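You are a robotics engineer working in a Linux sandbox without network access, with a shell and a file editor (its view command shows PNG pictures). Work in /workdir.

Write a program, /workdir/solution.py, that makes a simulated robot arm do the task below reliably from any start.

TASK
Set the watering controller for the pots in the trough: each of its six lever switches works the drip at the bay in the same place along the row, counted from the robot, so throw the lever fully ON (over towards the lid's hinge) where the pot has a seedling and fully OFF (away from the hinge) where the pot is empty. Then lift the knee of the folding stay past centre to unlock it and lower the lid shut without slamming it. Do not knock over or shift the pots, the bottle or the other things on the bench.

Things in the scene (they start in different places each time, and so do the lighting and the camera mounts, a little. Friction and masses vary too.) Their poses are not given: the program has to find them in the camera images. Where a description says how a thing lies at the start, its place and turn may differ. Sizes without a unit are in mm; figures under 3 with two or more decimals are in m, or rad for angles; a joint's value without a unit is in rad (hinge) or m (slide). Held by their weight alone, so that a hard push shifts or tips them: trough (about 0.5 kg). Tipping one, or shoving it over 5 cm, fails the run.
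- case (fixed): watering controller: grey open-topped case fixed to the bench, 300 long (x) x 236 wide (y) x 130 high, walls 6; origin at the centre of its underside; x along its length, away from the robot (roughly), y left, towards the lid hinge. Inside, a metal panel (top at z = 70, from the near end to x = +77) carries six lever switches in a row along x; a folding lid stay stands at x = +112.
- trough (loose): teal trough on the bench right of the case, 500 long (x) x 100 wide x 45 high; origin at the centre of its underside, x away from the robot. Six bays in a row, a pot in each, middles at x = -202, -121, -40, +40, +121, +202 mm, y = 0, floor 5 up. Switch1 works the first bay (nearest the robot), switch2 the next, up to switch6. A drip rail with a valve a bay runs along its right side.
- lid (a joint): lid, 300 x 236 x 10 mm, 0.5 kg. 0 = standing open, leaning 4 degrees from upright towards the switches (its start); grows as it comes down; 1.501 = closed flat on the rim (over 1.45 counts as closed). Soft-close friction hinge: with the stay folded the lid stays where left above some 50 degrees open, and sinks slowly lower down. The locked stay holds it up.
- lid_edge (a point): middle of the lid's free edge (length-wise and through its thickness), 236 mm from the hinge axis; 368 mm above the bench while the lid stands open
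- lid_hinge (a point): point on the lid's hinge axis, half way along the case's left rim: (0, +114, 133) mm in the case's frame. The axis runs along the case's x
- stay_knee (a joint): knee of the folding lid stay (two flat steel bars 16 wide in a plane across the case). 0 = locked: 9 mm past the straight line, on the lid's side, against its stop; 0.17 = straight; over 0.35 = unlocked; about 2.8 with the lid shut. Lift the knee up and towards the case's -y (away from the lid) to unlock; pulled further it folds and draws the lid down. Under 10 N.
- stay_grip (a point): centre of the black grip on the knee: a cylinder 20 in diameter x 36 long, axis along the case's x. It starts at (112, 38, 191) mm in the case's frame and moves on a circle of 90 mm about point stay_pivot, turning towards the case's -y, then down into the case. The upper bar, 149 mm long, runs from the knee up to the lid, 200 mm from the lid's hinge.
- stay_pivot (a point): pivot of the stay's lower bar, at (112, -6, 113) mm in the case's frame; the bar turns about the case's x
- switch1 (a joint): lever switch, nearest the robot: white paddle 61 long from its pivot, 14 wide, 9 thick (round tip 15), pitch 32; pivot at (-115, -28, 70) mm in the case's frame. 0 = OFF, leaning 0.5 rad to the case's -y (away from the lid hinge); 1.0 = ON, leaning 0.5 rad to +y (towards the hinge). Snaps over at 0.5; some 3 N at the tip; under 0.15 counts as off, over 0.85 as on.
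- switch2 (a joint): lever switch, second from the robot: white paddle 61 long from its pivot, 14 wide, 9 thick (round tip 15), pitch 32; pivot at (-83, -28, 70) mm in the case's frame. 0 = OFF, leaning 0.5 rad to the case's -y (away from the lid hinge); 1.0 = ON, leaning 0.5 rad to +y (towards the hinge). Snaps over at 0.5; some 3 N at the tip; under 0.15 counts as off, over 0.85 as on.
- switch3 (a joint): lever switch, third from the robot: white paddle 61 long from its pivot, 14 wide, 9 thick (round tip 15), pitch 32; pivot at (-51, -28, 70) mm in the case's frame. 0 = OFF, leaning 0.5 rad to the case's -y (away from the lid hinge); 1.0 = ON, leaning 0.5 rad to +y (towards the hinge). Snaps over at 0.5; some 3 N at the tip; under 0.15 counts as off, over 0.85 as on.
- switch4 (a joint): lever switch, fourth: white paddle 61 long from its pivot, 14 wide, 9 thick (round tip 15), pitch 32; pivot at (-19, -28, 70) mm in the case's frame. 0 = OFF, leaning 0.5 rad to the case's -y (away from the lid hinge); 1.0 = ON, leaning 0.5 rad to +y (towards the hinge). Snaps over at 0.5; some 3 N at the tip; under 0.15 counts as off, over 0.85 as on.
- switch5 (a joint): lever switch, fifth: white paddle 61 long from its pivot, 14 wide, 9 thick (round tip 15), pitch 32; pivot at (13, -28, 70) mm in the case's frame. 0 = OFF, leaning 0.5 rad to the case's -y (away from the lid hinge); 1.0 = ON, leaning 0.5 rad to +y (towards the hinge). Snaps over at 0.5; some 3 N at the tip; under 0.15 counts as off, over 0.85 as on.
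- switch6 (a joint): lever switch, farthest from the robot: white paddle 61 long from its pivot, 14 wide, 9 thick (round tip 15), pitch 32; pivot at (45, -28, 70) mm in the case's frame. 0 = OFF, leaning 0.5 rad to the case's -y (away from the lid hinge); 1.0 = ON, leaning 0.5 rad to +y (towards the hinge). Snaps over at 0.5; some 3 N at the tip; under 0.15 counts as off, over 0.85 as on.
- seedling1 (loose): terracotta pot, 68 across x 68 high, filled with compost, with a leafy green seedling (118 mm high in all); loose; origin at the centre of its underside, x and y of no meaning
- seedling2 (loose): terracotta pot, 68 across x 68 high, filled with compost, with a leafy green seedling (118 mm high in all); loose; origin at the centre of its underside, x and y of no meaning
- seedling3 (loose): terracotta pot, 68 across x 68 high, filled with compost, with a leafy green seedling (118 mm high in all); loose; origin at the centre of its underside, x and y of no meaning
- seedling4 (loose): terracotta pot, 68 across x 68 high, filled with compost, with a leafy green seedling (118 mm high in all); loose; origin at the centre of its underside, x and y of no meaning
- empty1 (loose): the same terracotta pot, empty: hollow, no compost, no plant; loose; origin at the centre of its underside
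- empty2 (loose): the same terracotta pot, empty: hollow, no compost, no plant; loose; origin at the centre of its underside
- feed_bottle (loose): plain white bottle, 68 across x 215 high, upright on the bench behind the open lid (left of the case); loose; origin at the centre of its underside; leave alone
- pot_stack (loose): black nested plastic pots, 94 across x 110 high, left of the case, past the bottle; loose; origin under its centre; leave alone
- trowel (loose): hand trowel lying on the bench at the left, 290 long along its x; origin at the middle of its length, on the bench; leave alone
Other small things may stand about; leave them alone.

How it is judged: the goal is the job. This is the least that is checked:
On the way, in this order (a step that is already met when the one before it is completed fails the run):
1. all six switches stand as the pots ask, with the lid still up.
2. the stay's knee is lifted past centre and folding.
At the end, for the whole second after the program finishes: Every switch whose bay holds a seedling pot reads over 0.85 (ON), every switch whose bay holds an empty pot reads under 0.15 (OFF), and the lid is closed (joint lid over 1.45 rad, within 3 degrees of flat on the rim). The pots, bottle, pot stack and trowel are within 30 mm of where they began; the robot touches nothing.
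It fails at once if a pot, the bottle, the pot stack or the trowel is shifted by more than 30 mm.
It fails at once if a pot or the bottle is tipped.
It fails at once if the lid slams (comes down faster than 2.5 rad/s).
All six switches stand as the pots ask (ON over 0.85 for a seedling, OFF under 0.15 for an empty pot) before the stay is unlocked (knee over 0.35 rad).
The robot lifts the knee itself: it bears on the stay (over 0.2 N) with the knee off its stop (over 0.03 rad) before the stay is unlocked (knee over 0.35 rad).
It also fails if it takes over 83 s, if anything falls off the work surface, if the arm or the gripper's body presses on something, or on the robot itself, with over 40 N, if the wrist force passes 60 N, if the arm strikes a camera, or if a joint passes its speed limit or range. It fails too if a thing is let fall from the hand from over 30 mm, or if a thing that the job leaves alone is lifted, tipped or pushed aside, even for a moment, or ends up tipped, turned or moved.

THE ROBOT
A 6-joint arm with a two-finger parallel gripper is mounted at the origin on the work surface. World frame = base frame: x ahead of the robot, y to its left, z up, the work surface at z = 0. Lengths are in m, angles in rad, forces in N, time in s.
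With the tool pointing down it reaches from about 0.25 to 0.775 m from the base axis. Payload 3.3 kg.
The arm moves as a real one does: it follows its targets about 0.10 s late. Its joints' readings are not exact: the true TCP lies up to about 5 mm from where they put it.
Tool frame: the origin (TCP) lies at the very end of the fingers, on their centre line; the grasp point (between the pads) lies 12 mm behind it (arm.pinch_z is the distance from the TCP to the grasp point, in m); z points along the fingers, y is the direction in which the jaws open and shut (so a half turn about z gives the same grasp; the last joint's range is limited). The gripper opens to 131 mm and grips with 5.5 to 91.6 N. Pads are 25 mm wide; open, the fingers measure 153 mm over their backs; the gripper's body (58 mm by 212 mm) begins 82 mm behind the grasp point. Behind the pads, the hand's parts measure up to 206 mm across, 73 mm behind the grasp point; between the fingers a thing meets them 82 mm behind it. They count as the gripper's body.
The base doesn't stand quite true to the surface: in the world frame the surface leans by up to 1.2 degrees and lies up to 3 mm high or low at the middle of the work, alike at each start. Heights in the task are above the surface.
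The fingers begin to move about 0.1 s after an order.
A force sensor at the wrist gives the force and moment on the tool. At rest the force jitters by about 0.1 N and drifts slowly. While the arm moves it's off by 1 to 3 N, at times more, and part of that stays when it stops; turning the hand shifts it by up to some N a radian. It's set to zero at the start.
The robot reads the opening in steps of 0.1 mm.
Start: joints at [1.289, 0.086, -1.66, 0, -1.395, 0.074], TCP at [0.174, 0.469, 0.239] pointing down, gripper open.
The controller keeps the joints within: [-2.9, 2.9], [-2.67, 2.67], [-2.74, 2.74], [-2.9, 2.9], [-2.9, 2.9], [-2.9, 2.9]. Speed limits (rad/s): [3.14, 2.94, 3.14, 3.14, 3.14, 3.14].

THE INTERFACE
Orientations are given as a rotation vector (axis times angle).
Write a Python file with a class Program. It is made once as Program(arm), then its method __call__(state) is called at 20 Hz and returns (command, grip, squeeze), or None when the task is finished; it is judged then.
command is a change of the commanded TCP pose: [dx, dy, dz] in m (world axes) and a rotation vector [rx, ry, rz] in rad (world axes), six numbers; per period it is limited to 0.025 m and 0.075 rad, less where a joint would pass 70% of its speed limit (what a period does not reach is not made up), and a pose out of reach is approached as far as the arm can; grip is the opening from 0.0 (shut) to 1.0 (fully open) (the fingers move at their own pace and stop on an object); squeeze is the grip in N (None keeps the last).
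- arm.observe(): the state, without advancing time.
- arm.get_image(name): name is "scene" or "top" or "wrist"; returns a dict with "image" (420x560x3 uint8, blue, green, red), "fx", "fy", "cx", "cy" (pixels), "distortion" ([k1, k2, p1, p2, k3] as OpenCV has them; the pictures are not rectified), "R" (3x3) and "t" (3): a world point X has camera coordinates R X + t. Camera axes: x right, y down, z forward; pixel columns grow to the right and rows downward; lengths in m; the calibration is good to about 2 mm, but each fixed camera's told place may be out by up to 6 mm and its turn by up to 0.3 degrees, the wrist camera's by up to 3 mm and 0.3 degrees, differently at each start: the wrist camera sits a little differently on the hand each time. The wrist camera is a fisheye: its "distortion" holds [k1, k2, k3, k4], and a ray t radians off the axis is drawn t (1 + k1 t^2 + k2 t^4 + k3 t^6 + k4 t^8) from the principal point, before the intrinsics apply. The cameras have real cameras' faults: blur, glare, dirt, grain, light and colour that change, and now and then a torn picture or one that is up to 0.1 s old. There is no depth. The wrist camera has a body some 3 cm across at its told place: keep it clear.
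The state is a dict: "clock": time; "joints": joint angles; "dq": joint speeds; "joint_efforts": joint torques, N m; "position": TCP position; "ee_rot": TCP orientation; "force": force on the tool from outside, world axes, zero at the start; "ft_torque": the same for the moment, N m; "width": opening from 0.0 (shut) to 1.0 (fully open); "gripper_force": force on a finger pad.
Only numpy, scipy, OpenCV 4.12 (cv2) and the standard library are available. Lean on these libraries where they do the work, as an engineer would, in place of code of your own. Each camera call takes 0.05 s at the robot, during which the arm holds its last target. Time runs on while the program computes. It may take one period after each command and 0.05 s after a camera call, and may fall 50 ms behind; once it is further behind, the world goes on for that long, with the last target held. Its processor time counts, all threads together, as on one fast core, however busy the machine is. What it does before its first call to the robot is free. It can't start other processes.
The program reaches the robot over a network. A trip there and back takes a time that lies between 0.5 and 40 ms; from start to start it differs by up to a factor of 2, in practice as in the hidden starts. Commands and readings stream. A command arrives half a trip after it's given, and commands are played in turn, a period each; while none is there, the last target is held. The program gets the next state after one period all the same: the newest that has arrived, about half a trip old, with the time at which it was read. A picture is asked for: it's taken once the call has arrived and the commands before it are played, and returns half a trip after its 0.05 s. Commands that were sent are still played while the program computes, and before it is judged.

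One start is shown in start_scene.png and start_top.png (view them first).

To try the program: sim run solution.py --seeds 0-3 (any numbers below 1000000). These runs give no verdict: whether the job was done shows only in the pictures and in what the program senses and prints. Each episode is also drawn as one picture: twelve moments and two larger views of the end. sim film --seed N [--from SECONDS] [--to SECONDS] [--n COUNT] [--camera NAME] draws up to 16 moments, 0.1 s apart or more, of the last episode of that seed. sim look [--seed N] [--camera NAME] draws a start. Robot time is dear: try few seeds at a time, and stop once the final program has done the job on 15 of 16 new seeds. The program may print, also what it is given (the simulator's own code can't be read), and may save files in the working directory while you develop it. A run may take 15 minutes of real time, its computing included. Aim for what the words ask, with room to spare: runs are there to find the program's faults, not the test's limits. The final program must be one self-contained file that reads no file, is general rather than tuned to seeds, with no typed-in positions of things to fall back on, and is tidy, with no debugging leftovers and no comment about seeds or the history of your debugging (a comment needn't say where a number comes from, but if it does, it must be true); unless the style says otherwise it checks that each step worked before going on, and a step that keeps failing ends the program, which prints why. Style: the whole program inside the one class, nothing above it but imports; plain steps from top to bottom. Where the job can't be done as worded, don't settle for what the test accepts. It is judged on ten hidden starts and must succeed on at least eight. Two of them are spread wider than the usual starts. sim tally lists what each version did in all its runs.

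View /workdir/start_scene.png

View /workdir/start_top.png

```bash
cd /workdir; ls -la; sim --help; sim run --help; sim look --help; sim film --help; nproc; python3 -V
```

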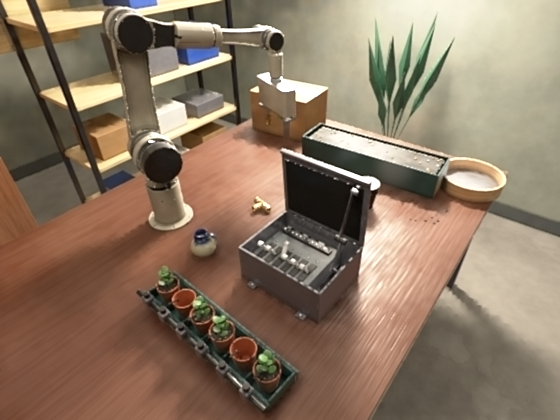

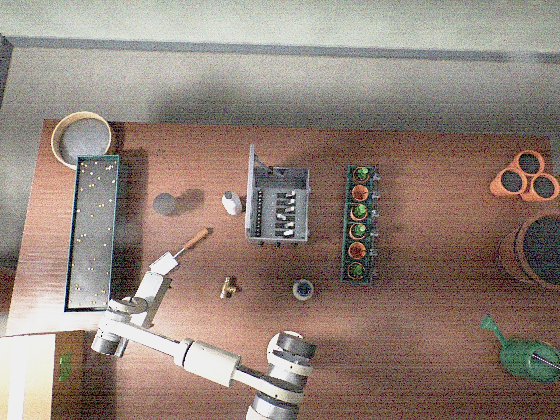

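```text
total 892
drwxr-xr-x  3 agent agent   4096 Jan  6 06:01 .
drwxr-xr-x 23 root  root    4096 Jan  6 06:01 ..
drwxr-xr-x  2 agent agent   4096 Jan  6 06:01 pics
-rw-r--r--  1 agent agent 323463 Jan  1  1970 start_scene.png
-rw-r--r--  1 agent agent 574521 Jan  1  1970 start_top.png
usage: sim [-h] {run,look,film,tally} ...

positional arguments:
  {run,look,film,tally}

options:
  -h, --help            show this help message and exit
usage: sim run [-h] [--seeds SEEDS] [--film] program

positional arguments:
  program

options:
  -h, --help     show this help message and exit
  --seeds SEEDS
  --film
usage: sim look [-h] [--seed SEED] [--camera CAMERA]

options:
  -h, --help       show this help message and exit
  --seed SEED
  --camera CAMERA
usage: sim film [-h] [--seed SEED] [--from START] [--to STOP] [--n N]
                [--camera CAMERA]

options:
  -h, --help       show this help message and exit
  --seed SEED
  --from START
  --to STOP
  --n N
  --camera CAMERA
4
Python 3.13.15
```

```bash
cd /workdir; ls pics; for s in 1 2 3; do sim look --seed $s --camera top; done; sim look --seed 1 --camera wrist; sim look --seed 1 --camera scene; ls pics; python3 -c "import matplotlib; print('mpl')"; pip list 2>/dev/null
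```

```text
picture: /workdir/pics/look_1.png
picture: /workdir/pics/look_2.png
picture: /workdir/pics/look_3.png
picture: /workdir/pics/look_4.png
picture: /workdir/pics/look_5.png
look_1.png
look_2.png
look_3.png
look_4.png
look_5.png
Traceback (most recent call last):
  File "<string>", line 1, in <module>
    import matplotlib; print('mpl')
    ^^^^^^^^^^^^^^^^^
ModuleNotFoundError: No module named 'matplotlib'
```

```bash
cd /workdir; python3 -c "
import cv2,numpy as np
I=[cv2.imread(f'pics/look_{i}.png') for i in range(1,6)]
print([i.shape for i in I])
I.append(I[0]*0)
cv2.imwrite('m.png',np.vstack([np.hstack(I[:3]),np.hstack(I[3:])]))"
```

View /workdir/m.png

```text
[(420, 560, 3), (420, 560, 3), (420, 560, 3), (420, 560, 3), (420, 560, 3)]
```

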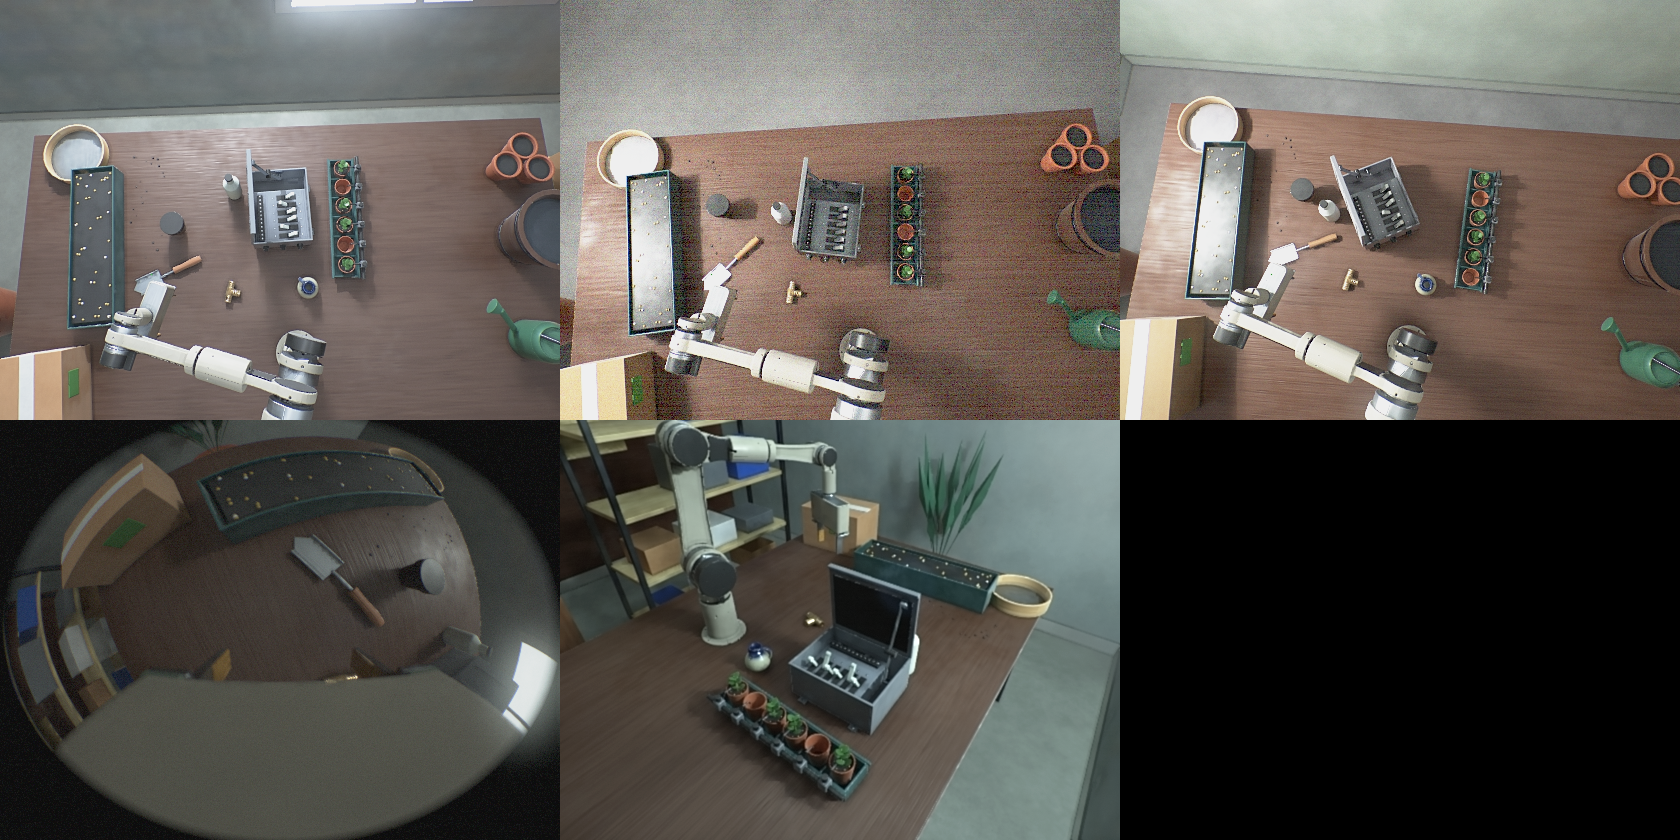

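```bash
cd /workdir; mkdir -p d; cat > p0.py <<'E'
import numpy as np, pickle, time, os
from scipy.spatial.transform import Rotation as Ro
class Program:
    def __init__(s,arm):
        s.arm=arm
        print([a for a in dir(arm) if not a.startswith('_')], arm.pinch_z)
    def __call__(s,st):
        print(st)
        o={'st':st}
        for n in ('top','scene','wrist'):
            o[n]=c=s.arm.get_image(n)
            print(n,{k:v for k,v in c.items() if k!='image'}, -np.array(c['R']).T@c['t'])
        Rt=Ro.from_rotvec(st['ee_rot']).as_matrix()
        print(Rt)
        print('cam in tool',Rt.T@(-np.array(c['R']).T@c['t']-st['position']), Rt.T@np.array(c['R']).T)
        pickle.dump(o,open('d/start_%d.pkl'%(time.time()*1000%1e9),'wb'))
        return None
E
sim run p0.py --seeds 0; ls d
```

```text
seed 0: ran (1.51 s)
  peaks (forces smoothed over 0.04 s; joint_speed as a share of its limit): {'wrist_N': 0.03, 'joint_speed': 0.0}
  printed:
    ['PlanningError', 'get_image', 'observe', 'pinch_z'] 0.0115
    {'clock': 0.0, 'joints': array([ 1.28899640e+00,  8.64861540e-02, -1.66077325e+00,  1.17507403e-04,
           -1.39519998e+00,  7.39786795e-02]), 'dq': array([ 0.00106288, -0.00072867, -0.00209498, -0.0010685 , -0.0027156 ,
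           -0.00013619]), 'joint_efforts': array([-1.86034441e-01, -2.81270115e+01,  2.30413223e+01, -1.00666662e+00,
           -4.25832934e-03,  8.89058181e-03]), 'position': array([0.17406208, 0.46847814, 0.23808597]), 'ee_rot': array([ 2.57911928e+00,  1.79300891e+00, -1.17166825e-03]), 'force': array([0., 0., 0.]), 'ft_torque': array([-4.63535215e-05, -6.52208856e-04,  3.94527920e-04]), 'gripper_force': 0.0, 'width': 1.0002591858515018}
    top {'fx': 401.74166666666673, 'fy': 401.74166666666673, 'cx': 279.5, 'cy': 209.5, 'distortion': array([-0.,  0.,  0.,  0.,  0.]), 'R': array([[-0.02061308, -0.9997819 ,  0.00335349],
           [-0.97735636,  0.01944397, -0.21070472],
           [ 0.21059356, -0.00762083, -0.977544  ]]), 't': array([0.05559219, 0.56861025, 1.58165716])} [0.22379395 0.05657756 1.6657619 ]
    scene {'fx': 372.64500000000004, 'fy': 372.64500000000004, 'cx': 279.5, 'cy': 209.5, 'distortion': array([-0.05,  0.06,  0.  ,  0.  ,  0.  ]), 'R': array([[ 0.79323017,  0.60885016, -0.00934762],
           [ 0.38543914, -0.51392881, -0.76636405],
           [-0.47140488,  0.60430015, -0.64233852]]), 't': array([-0.45000974, -0.0066612 ,  1.48379462])} [ 1.05899681 -0.62609219  0.94378701]
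    wrist {'fx': 189.95666666666668, 'fy': 169.06166666666667, 'cx': 279.7741666666667, 'cy': 214.01500000000001, 'distortion': array([-0.01477, -0.03108,  0.00975, -0.00104]), 'R': array([[ 9.37390336e-01, -3.48279933e-01, -6.68035317e-04],
           [-3.36984639e-01, -9.07470422e-01,  2.50876039e-01],
           [-8.79813124e-02, -2.34943657e-01, -9.68018991e-01]]), 't': array([0.01443431, 0.45111263, 0.55182107])} [0.18703739 0.54404541 0.42100956]
    [[ 3.48339449e-01  9.37368393e-01 -3.52161638e-04]
     [ 9.37368053e-01 -3.48339623e-01 -8.00369244e-04]
     [-8.72912684e-04 -5.13048878e-05 -9.99999618e-01]]
    cam in tool [ 0.07519449 -0.01416982 -0.18298858] [[ 6.41334259e-05 -9.68237818e-01 -2.50031044e-01]
     [ 9.99999808e-01  2.16284214e-04 -5.81052416e-04]
     [ 6.16674692e-04 -2.50030958e-01  9.68237646e-01]]
1 run
start_215387341.pkl
```

```bash
cd /workdir; rm d/*; cat > p1.py <<'E'
import numpy as np, pickle, time, os
from scipy.spatial.transform import Rotation as Ro
class Program:
    def __init__(s,arm):
        s.arm=arm; s.g=s.run(); s.grip=1.0
    def __call__(s,st):
        s.st=st
        c=next(s.g,None)
        return None if c is None else (c,s.grip,20)
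    def move(s,p,R,T):
        p0,R0=s.p,s.R; rv=(R*R0.inv()).as_rotvec(); n=int(T*20); u0=0
        for i in range(1,n+1):
            u=(1-np.cos(np.pi*i/n))/2
            yield np.r_[(np.array(p)-p0)*(u-u0),rv*(u-u0)]; u0=u
        s.p,s.R=np.array(p),R
    def run(s):
        o={}
        s.p=s.st['position'].copy(); s.R=Ro.from_rotvec(s.st['ee_rot'])
        for n in ('top','scene'): o[n]=[s.arm.get_image(n) for i in range(3)]
        D=Ro.from_rotvec([np.pi,0,0])
        yield from s.move([.25,.38,.45],Ro.from_euler('z',1.0)*D,1.0)
        s.grip=0
        yield from s.move([.42,-.08,.43],D,1.8)
        for i in range(8):
            yield np.zeros(6)
            print(s.st['clock'],(s.st['position']-s.p).round(4),s.st['force'].round(1),s.st['width'])
        print(s.st['joints'])
        o['wrist']=[s.arm.get_image('wrist') for i in range(2)]
        o['scene2']=[s.arm.get_image('scene')]
        o['st']=s.st
        pickle.dump(o,open('d/a_%.4f.pkl'%o['top'][0]['t'][0],'wb'))
E
sim run p1.py --seeds 0-5; ls d
```

```text
seed 0: ran (5.12 s)
  peaks (forces smoothed over 0.04 s; joint_speed as a share of its limit): {'wrist_N': 2.05, 'joint_speed': 0.37}
  printed:
    3.25 [-0.0036  0.0017 -0.0003] [ 1.6 -2.3  0.3] 0.0034761396554352803
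    3.3 [-0.0024  0.0005 -0.0002] [ 1.4 -1.8 -0.2] 0.0034761396554352803
    3.35 [-0.0018  0.0003  0.    ] [ 1.1 -1.1  0.1] 0.0034761396554352803
    3.4 [-0.0016  0.0002  0.0002] [ 0.8 -1.2  0.2] 0.0034761396554352803
    3.45 [-0.0013  0.0002  0.0004] [ 0.7 -1.1  0. ] 0.0034761396554352803
    3.5 [-0.0011  0.0002  0.0005] [ 0.9 -0.8 -0.2] 0.0034761396554352803
    3.55 [-0.0009  0.0002  0.0007] [ 0.8 -1.1 -0.1] 0.0034761396554352803
    3.6 [-0.0007  0.0002  0.0007] [ 0.5 -0.9 -0.3] 0.0034761396554352803
    [-1.01522524e-01 -8.77011701e-02 -1.42393194e+00  1.09241610e-04
     -1.80465444e+00 -1.01041199e-01]
seed 1: ran (5.23 s)
  peaks (forces smoothed over 0.04 s; joint_speed as a share of its limit): {'wrist_N': 2.04, 'joint_speed': 0.37}
  printed:
    3.325 [-0.0042  0.0024 -0.0003] [-1.1 -0.5 -0.4] 0.0034761396554352803
    3.375 [-0.0028  0.0008 -0.0002] [-1.1 -0.6 -0.3] 0.0034761396554352803
    3.425 [-0.002   0.0003 -0.    ] [-0.6  0.2  0.1] 0.0034761396554352803
    3.475 [-0.0016  0.0003  0.0002] [-0.9  0.3  0. ] 0.0034761396554352803
    3.525 [-0.0014  0.0002  0.0004] [-1.4  0.3 -0. ] 0.0034761396554352803
    3.575 [-0.0012  0.0002  0.0005] [-0.9  0.2 -0.2] 0.0034761396554352803
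    3.625 [-0.001   0.0002  0.0007] [-1.   0.3 -0.2] 0.0034761396554352803
    3.675 [-0.0008  0.0002  0.0007] [-1.1  0.2 -0.1] 0.0034761396554352803
    [-1.01540430e-01 -8.78378445e-02 -1.42399314e+00  9.88469472e-05
     -1.80474161e+00 -1.01048559e-01]
seed 2: ran (5.12 s)
  peaks (forces smoothed over 0.04 s; joint_speed as a share of its limit): {'wrist_N': 2.04, 'joint_speed': 0.37}
  printed:
    3.25 [-0.0036  0.0017 -0.0003] [-0.3 -1.5  0. ] 0.0034761396554352803
    3.3 [-0.0024  0.0005 -0.0002] [ 0.3 -1.4  0.1] 0.0034761396554352803
    3.35 [-0.0018  0.0003  0.    ] [ 0.3 -0.5  0.3] 0.0034761396554352803
    3.4 [-0.0015  0.0002  0.0002] [-0.2 -0.4  0.2] 0.0034761396554352803
    3.45 [-0.0013  0.0002  0.0004] [-0.4 -0.3  0. ] 0.0034761396554352803
    3.5 [-0.0011  0.0002  0.0005] [-0.2 -0.4  0.2] 0.0034761396554352803
    3.55 [-0.0009  0.0002  0.0007] [-0.1 -0.5  0.2] 0.0034761396554352803
    3.6 [-0.0007  0.0002  0.0007] [-0.2 -0.5  0.4] 0.0034761396554352803
    [-1.01536090e-01 -8.77007258e-02 -1.42389114e+00  1.16019066e-04
     -1.80465028e+00 -1.01050220e-01]
seed 3: ran (5.22 s)
  peaks (forces smoothed over 0.04 s; joint_speed as a share of its limit): {'wrist_N': 2.03, 'joint_speed': 0.37}
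  printed:
    3.3167 [-0.0039  0.0021 -0.0003] [ 0.9 -2.1 -0.1] 0.0034761396554352803
    3.3667 [-0.0026  0.0006 -0.0002] [-0.1 -1.4 -0.8] 0.0034761396554352803
    3.4167 [-0.0019  0.0003  0.    ] [-0.  -0.5 -0.4] 0.0034761396554352803
    3.4667 [-0.0016  0.0003  0.0002] [-0.3 -0.4 -0.4] 0.0034761396554352803
    3.5167 [-0.0014  0.0002  0.0004] [-0.2 -0.5 -0.3] 0.0034761396554352803
    3.5667 [-0.0012  0.0002  0.0005] [-0.3 -0.4 -0.1] 0.0034761396554352803
    3.6167 [-0.001   0.0002  0.0007] [-0.1 -0.4 -0.4] 0.0034761396554352803
    3.6667 [-0.0008  0.0002  0.0007] [-0.3 -0.5 -0.3] 0.0034761396554352803
    [-1.01543082e-01 -8.77528286e-02 -1.42393224e+00  9.80871379e-05
     -1.80471323e+00 -1.01027400e-01]
seed 4: ran (5.23 s)
  peaks (forces smoothed over 0.04 s; joint_speed as a share of its limit): {'wrist_N': 2.04, 'joint_speed': 0.37}
  printed:
    3.325 [-0.0042  0.0025 -0.0003] [ 1.5 -0.4  0.8] 0.0034761396554352803
    3.375 [-0.0028  0.0007 -0.0002] [1.4 0.8 0.3] 0.0034761396554352803
    3.425 [-0.002   0.0003 -0.    ] [ 1.5  0.3 -0.2] 0.0034761396554352803
    3.475 [-0.0016  0.0003  0.0002] [ 0.7  0.9 -0.1] 0.0034761396554352803
    3.525 [-0.0014  0.0002  0.0003] [0.5 0.9 0.1] 0.0034761396554352803
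    3.575 [-0.0012  0.0002  0.0005] [0.7 1.  0.3] 0.0034761396554352803
    3.625 [-0.001   0.0002  0.0007] [0.5 1.2 0.1] 0.0034761396554352803
    3.675 [-0.0008  0.0002  0.0007] [ 0.5  1.1 -0. ] 0.0034761396554352803
    [-1.01537827e-01 -8.78095182e-02 -1.42399920e+00  1.07418305e-04
     -1.80472092e+00 -1.01021325e-01]
seed 5: ran (5.13 s)
  peaks (forces smoothed over 0.04 s; joint_speed as a share of its limit): {'wrist_N': 2.03, 'joint_speed': 0.37}
  printed:
    3.2667 [-0.0036  0.0017 -0.0003] [ 0.4 -1.   0.8] 0.0034761396554352803
    3.3167 [-0.0024  0.0005 -0.0002] [ 0.7 -1.4  0.7] 0.0034761396554352803
    3.3667 [-0.0018  0.0003  0.    ] [0.9 0.1 0.2] 0.0034761396554352803
    3.4167 [-0.0016  0.0002  0.0002] [ 0.1 -0.4 -0. ] 0.0034761396554352803
    3.4667 [-0.0013  0.0002  0.0004] [ 0.3 -0.3 -0.4] 0.0034761396554352803
    3.5167 [-0.0011  0.0002  0.0005] [ 0.7 -0.2 -0.4] 0.0034761396554352803
    3.5667 [-0.0009  0.0002  0.0007] [ 0.6 -0.4 -0.2] 0.0034761396554352803
    3.6167 [-0.0007  0.0002  0.0007] [ 0.4 -0.3 -0.2] 0.0034761396554352803
    [-1.01540007e-01 -8.76978982e-02 -1.42390350e+00  9.43132202e-05
     -1.80466137e+00 -1.01040451e-01]
seed 0 drawn, picture: /workdir/pics/film_7_0.png
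seed 1 drawn, picture: /workdir/pics/film_7_1.png
seed 2 drawn, picture: /workdir/pics/film_7_2.png
seed 3 drawn, picture: /workdir/pics/film_7_3.png
seed 4 drawn, picture: /workdir/pics/film_7_4.png
seed 5 drawn, picture: /workdir/pics/film_7_5.png
6 run
a_0.0285.pkl
a_0.0288.pkl
a_0.0556.pkl
a_0.0790.pkl
a_0.0846.pkl
a_0.0908.pkl
```

```bash
cd /workdir; python3 -c "
import cv2,numpy as np,pickle,glob,os
F=sorted(glob.glob('d/a_*'),key=os.path.getmtime);print(F)
O=[pickle.load(open(f,'rb')) for f in F]
for n in ('wrist','scene2'):
  I=[o[n][0]['image'] for o in O]
  cv2.imwrite(n+'.png',np.vstack([np.hstack(I[:3]),np.hstack(I[3:])]))
I=[cv2.resize(o['top'][0]['image'][120:310,190:420],None,fx=2.7,fy=2.7,interpolation=cv2.INTER_CUBIC) for o in O]
cv2.imwrite('top.png',np.vstack([np.hstack(I[:3]),np.hstack(I[3:])]))
"
```

View /workdir/wrist.png

View /workdir/scene2.png

View /workdir/top.png

```text
['d/a_0.0846.pkl', 'd/a_0.0285.pkl', 'd/a_0.0790.pkl', 'd/a_0.0556.pkl', 'd/a_0.0288.pkl', 'd/a_0.0908.pkl']
```

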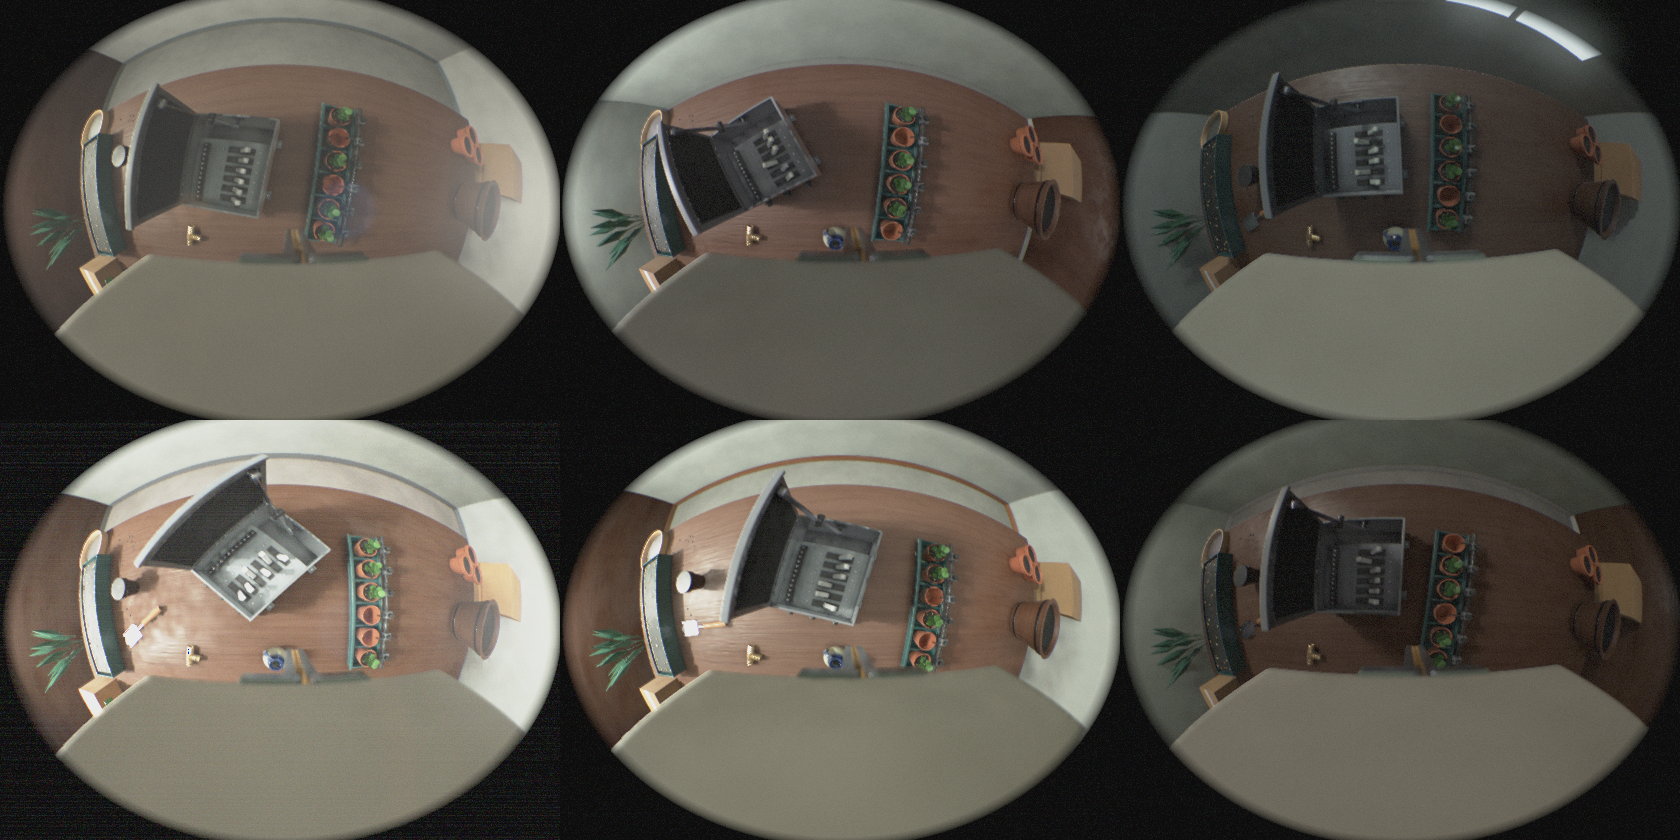

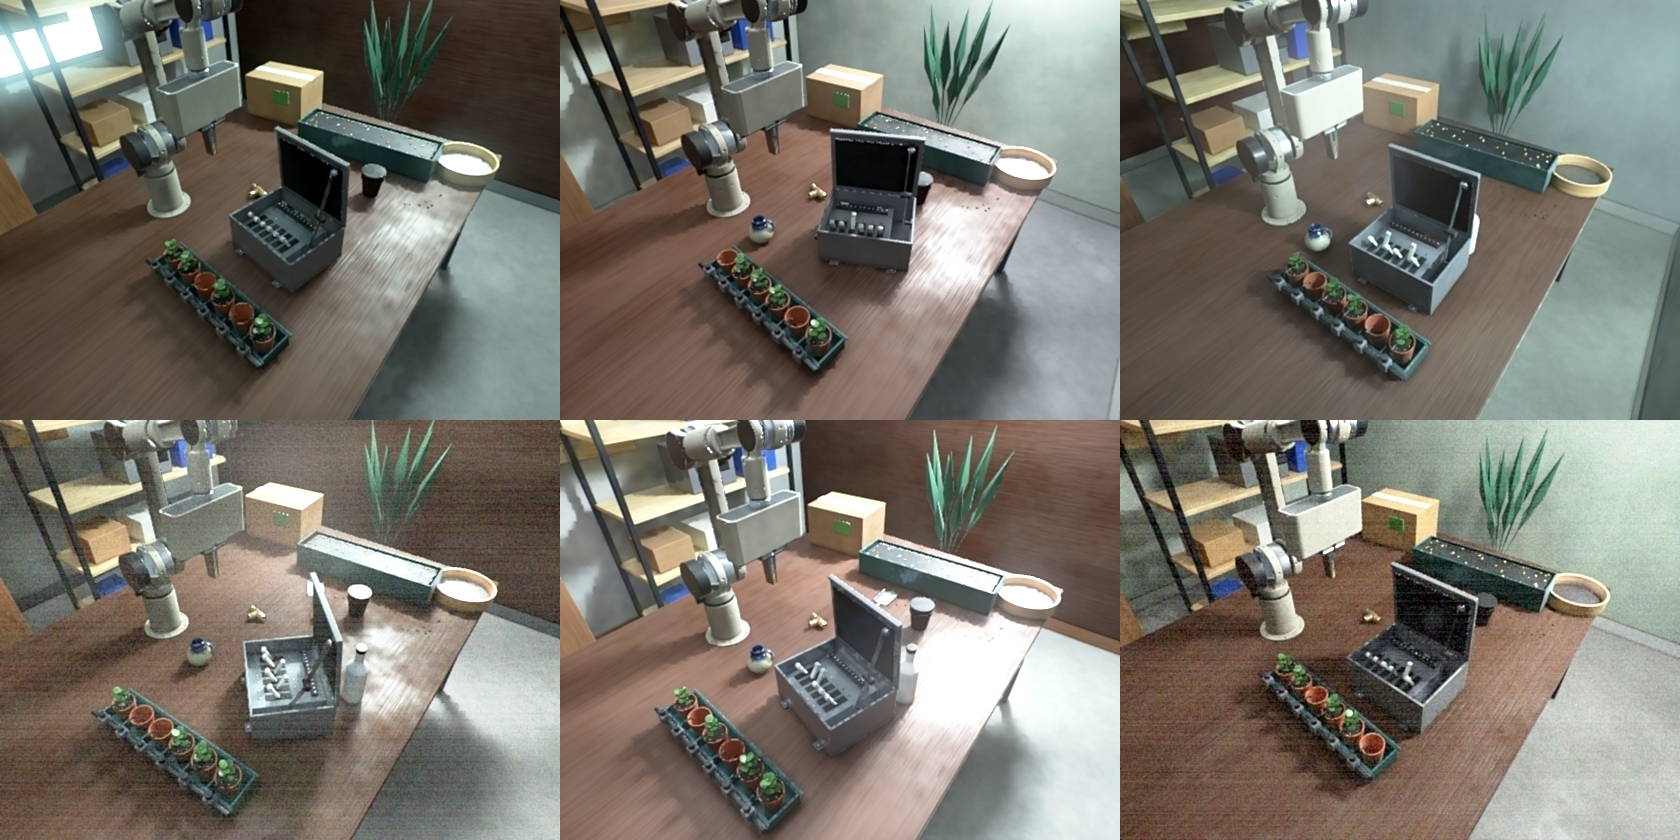

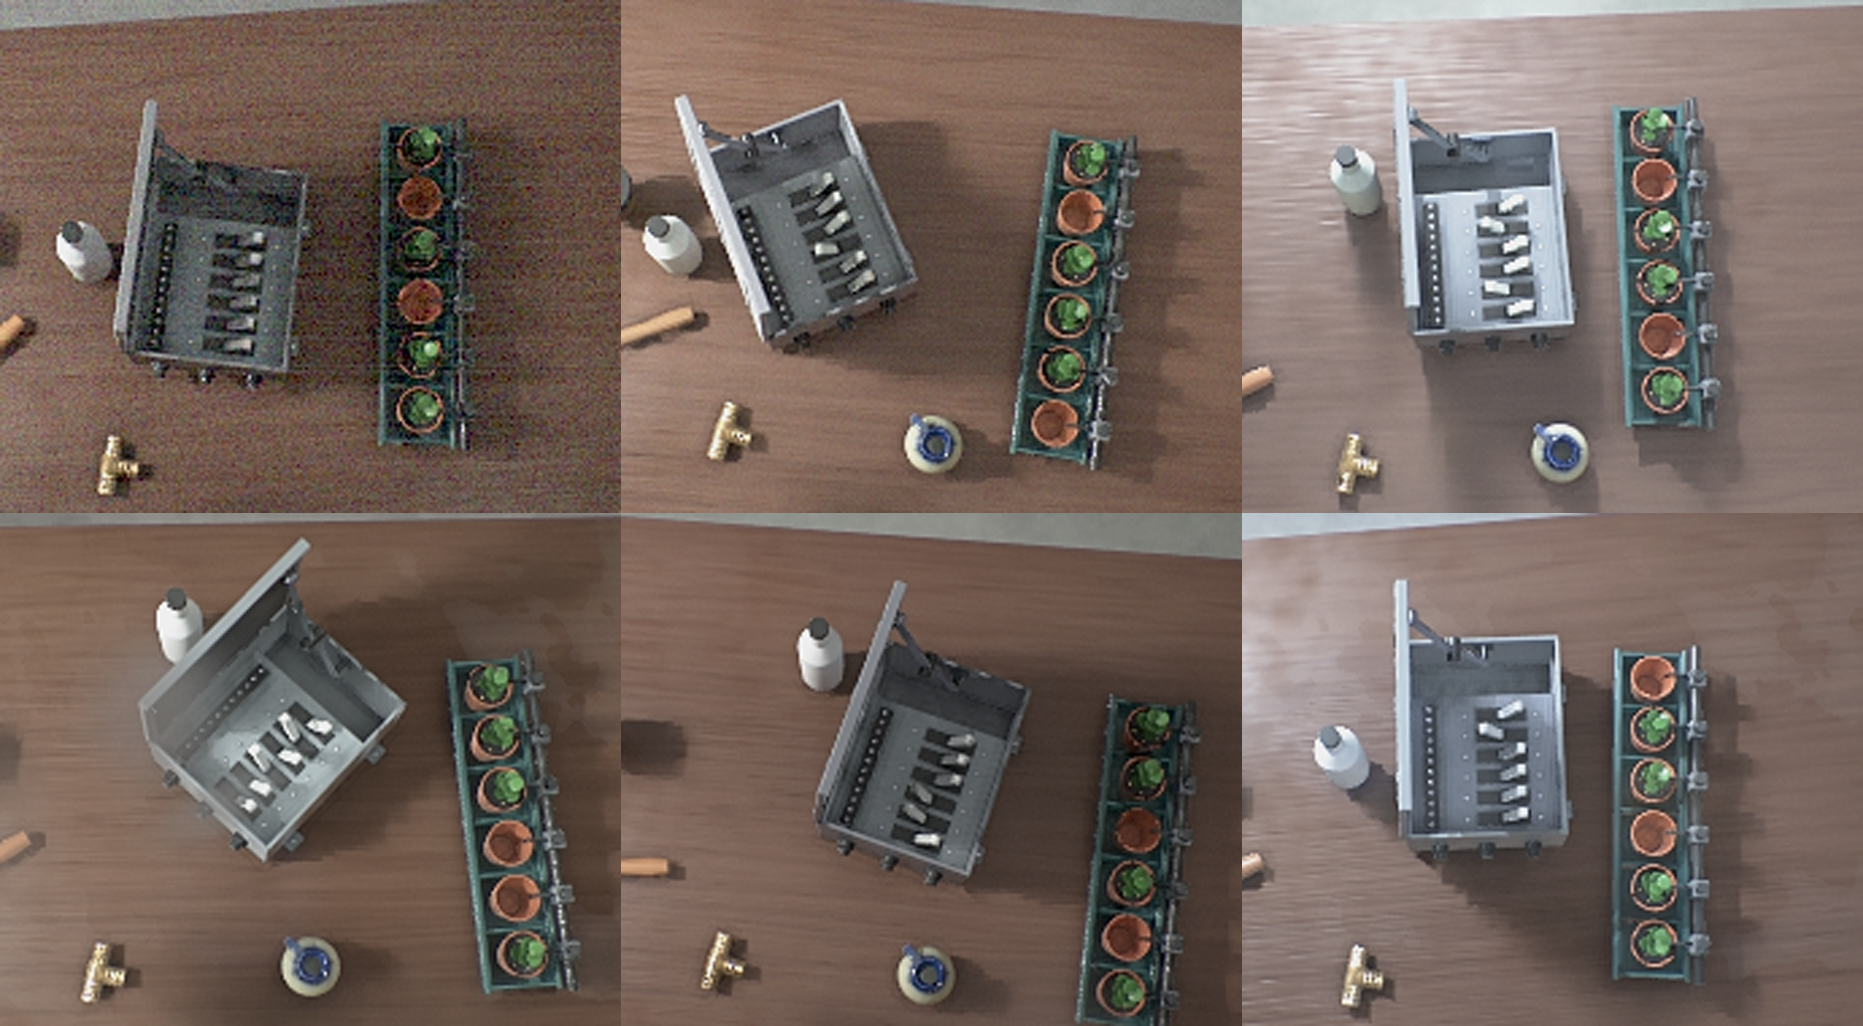

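```bash
cd /workdir; cat > v.py <<'E'
import numpy as np, cv2, pickle, glob, os, time
from scipy.spatial.transform import Rotation
def project(view, pts):
    cam = pts.reshape(-1,3) @ view['R'].T + view['t']
    K = np.array([[view['fx'],0,view['cx']],[0,view['fy'],view['cy']],[0,0,1]])
    z=np.zeros(3)
    if len(view['distortion'])==4:
        uv=cv2.fisheye.projectPoints(cam[None],z,z,K,view['distortion'])[0]
        seen=(cam[:,2]>0.02)&(cam[:,1]<0.2*cam[:,2])
    else:
        uv=cv2.projectPoints(cam,z,z,K,view['distortion'])[0]
        seen=cam[:,2]>0
    uv=uv.reshape(-1,2)
    seen&=(uv>2).all(1)&(uv<[557,417]).all(1)
    return uv.reshape(pts.shape[:-1]+(2,)),seen.reshape(pts.shape[:-1])
def sample(view,pts):
    uv,seen=project(view,pts)
    return cv2.remap(view['image'],uv.astype(np.float32),None,cv2.INTER_LINEAR),seen
def med(L):
    v=dict(L[-1]); v['image']=np.median([l['image'] for l in L],axis=0).astype(np.float32); return v
STEP=0.004
XS=np.arange(0.1,1.0,STEP); YS=np.arange(-0.7,0.5,STEP)
def edge_map(views,z):
    g=np.stack(np.meshgrid(XS,YS,[z],indexing='ij'),-1)[:,:,0]
    tot=0
    for v in views:
        im,seen=sample(v,g)
        im=cv2.GaussianBlur(np.log(im+20),(0,0),1.0)
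        gx,gy=np.gradient(im,axis=(0,1))
        G=gx+1j*gy
        e=(np.abs(G)**2).sum(2)
        tot=tot+seen*(G**2).sum(2)/(e+3*np.median(e[seen]))
    return tot
def find(views,outlines,yaws):
    best=(-1,)
    maps=[edge_map(views,z) for z,_,_ in outlines]
    from scipy import fft
    F=[fft.fft2(m) for m in maps]
    res=[]
    for yaw in yaws:
        s=0
        for f,(z,p,n) in zip(F,outlines):
            q=p*np.exp(1j*yaw)/STEP
            k=np.zeros(f.shape,complex)
            np.add.at(k,(np.rint(q.real).astype(int),np.rint(q.imag).astype(int)),(n*np.exp(1j*yaw))**2)
            s=s+f*fft.fft2(k).conj()
        s=fft.ifft2(s).real/sum(len(o[1]) for o in outlines)/len(views)
        i,j=np.unravel_index(s.argmax(),s.shape)
        res.append((s[i,j],XS[i],YS[j],yaw))
    res.sort(reverse=True)
    b=res[0]
    second=next((r for r in res if np.hypot(r[1]-b[1],r[2]-b[2])>0.03 or abs(r[3]-b[3])>0.15),None)
    return b,second
def poly(z,c):
    P=[];N=[]
    for a,b in zip(c[:-1],c[1:]):
        n=max(1,int(abs(b-a)/0.004)); P+=list(a+(b-a)*(np.arange(n)+.5)/n); N+=[1j*(b-a)/abs(b-a)]*n
    return z,np.array(P),np.array(N)
CASE=[poly(.13,[-.148+.1j,-.148-.116j,.148-.116j,.148+.1j]),poly(.368,[-.15+.0975j,.15+.0975j])]
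BAY=np.array([-202,-121,-40,40,121,202])/1000
a=np.exp(2j*np.pi*np.arange(40)/40)
TR=[poly(.045,[-.25+.05j,-.25-.05j,.25-.05j,.25+.05j,-.25+.05j]),(.073,(BAY[:,None]+.032*a).ravel(),np.tile(a,6))]
if __name__=='__main__':
    for f in sorted(glob.glob('d/a_*'),key=os.path.getmtime):
        o=pickle.load(open(f,'rb')); V=[med(o[n]) for n in ('top','scene','wrist')]
        for vs in (V,V[:2],V[:1],V[1:2],V[2:]):
            t=time.process_time()
            c=find(vs,CASE,np.radians(np.arange(-70,71,2))); tr=find(vs,TR,np.radians(np.arange(-30,31,1.5)))
            print(np.round(c[0],3),round(c[1][0],2),np.round(tr[0],3),round(tr[1][0],2),round(time.process_time()-t,2))
        print()
E
python3 v.py
```

```text
[ 0.815  0.532  0.08  -0.209] 0.44 [ 0.481  0.5   -0.216 -0.105] 0.26 1.96
[ 0.818  0.532  0.08  -0.209] 0.45 [ 0.466  0.5   -0.216 -0.131] 0.25 1.54
[ 0.752  0.536  0.08  -0.209] 0.47 [ 0.592  0.5   -0.228 -0.105] 0.3 1.04
[ 0.893  0.532  0.08  -0.209] 0.5 [ 0.484  0.488 -0.212 -0.131] 0.25 1.14
[ 0.855  0.532  0.076 -0.209] 0.56 [ 0.555  0.5   -0.22  -0.105] 0.32 0.97

[0.795 0.564 0.156 0.454] 0.48 [ 0.514  0.5   -0.252 -0.079] 0.26 1.85
[0.817 0.564 0.152 0.489] 0.52 [ 0.504  0.496 -0.24  -0.105] 0.26 1.45
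[0.851 0.56  0.152 0.489] 0.54 [ 0.662  0.496 -0.252 -0.079] 0.33 1.17
[0.823 0.572 0.156 0.489] 0.54 [ 0.454  0.492 -0.236 -0.079] 0.27 1.14
[0.81  0.564 0.16  0.454] 0.54 [ 0.638  0.5   -0.248 -0.079] 0.33 0.97

[0.797 0.572 0.052 0.035] 0.48 [ 0.556  0.536 -0.208 -0.026] 0.32 1.63
[0.764 0.568 0.052 0.035] 0.48 [ 0.581  0.528 -0.208 -0.026] 0.27 1.38
[0.914 0.564 0.056 0.035] 0.57 [ 0.712  0.528 -0.208 -0.026] 0.33 1.08
[0.932 0.572 0.04  0.035] 0.57 [ 0.515  0.54  -0.208 -0.026] 0.37 1.13
[0.885 0.576 0.052 0.07 ] 0.57 [ 0.602  0.536 -0.212  0.   ] 0.34 0.98

[ 0.845  0.6   -0.012 -0.768] 0.45 [ 0.466  0.468 -0.352  0.052] 0.27 1.34
[ 0.836  0.6   -0.012 -0.803] 0.45 [ 0.477  0.46  -0.34   0.052] 0.25 1.13
[ 0.906  0.604 -0.012 -0.803] 0.5 [ 0.708  0.468 -0.352  0.052] 0.36 0.88
[ 0.869  0.596 -0.008 -0.803] 0.47 [ 0.422  0.448 -0.34   0.079] 0.22 1.04
[ 0.896  0.604 -0.016 -0.768] 0.5 [ 0.564  0.464 -0.352  0.052] 0.4 0.96

[ 0.829  0.568 -0.028 -0.279] 0.45 [ 0.529  0.444 -0.352 -0.079] 0.28 1.31
[ 0.846  0.568 -0.028 -0.279] 0.47 [ 0.596  0.44  -0.352 -0.079] 0.28 1.21
[ 0.789  0.56  -0.024 -0.279] 0.56 [ 0.661  0.444 -0.352 -0.079] 0.35 1.0
[ 0.912  0.564 -0.028 -0.279] 0.52 [ 0.567  0.432 -0.348 -0.079] 0.32 0.99
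[ 0.818  0.576 -0.028 -0.279] 0.51 [ 0.519  0.452 -0.36  -0.079] 0.4 0.91

[ 0.802  0.584  0.04  -0.035] 0.47 [ 0.55   0.464 -0.196 -0.105] 0.27 1.64
[ 0.802  0.584  0.04  -0.035] 0.49 [ 0.567  0.464 -0.196 -0.105] 0.27 1.34
[ 0.849  0.58   0.044 -0.07 ] 0.57 [ 0.721  0.456 -0.204 -0.105] 0.34 1.1
[ 0.817  0.584  0.04  -0.035] 0.51 [ 0.51   0.46  -0.196 -0.105] 0.23 1.04
[ 0.854  0.58   0.044 -0.035] 0.46 [ 0.576  0.464 -0.208 -0.105] 0.34 0.87
```

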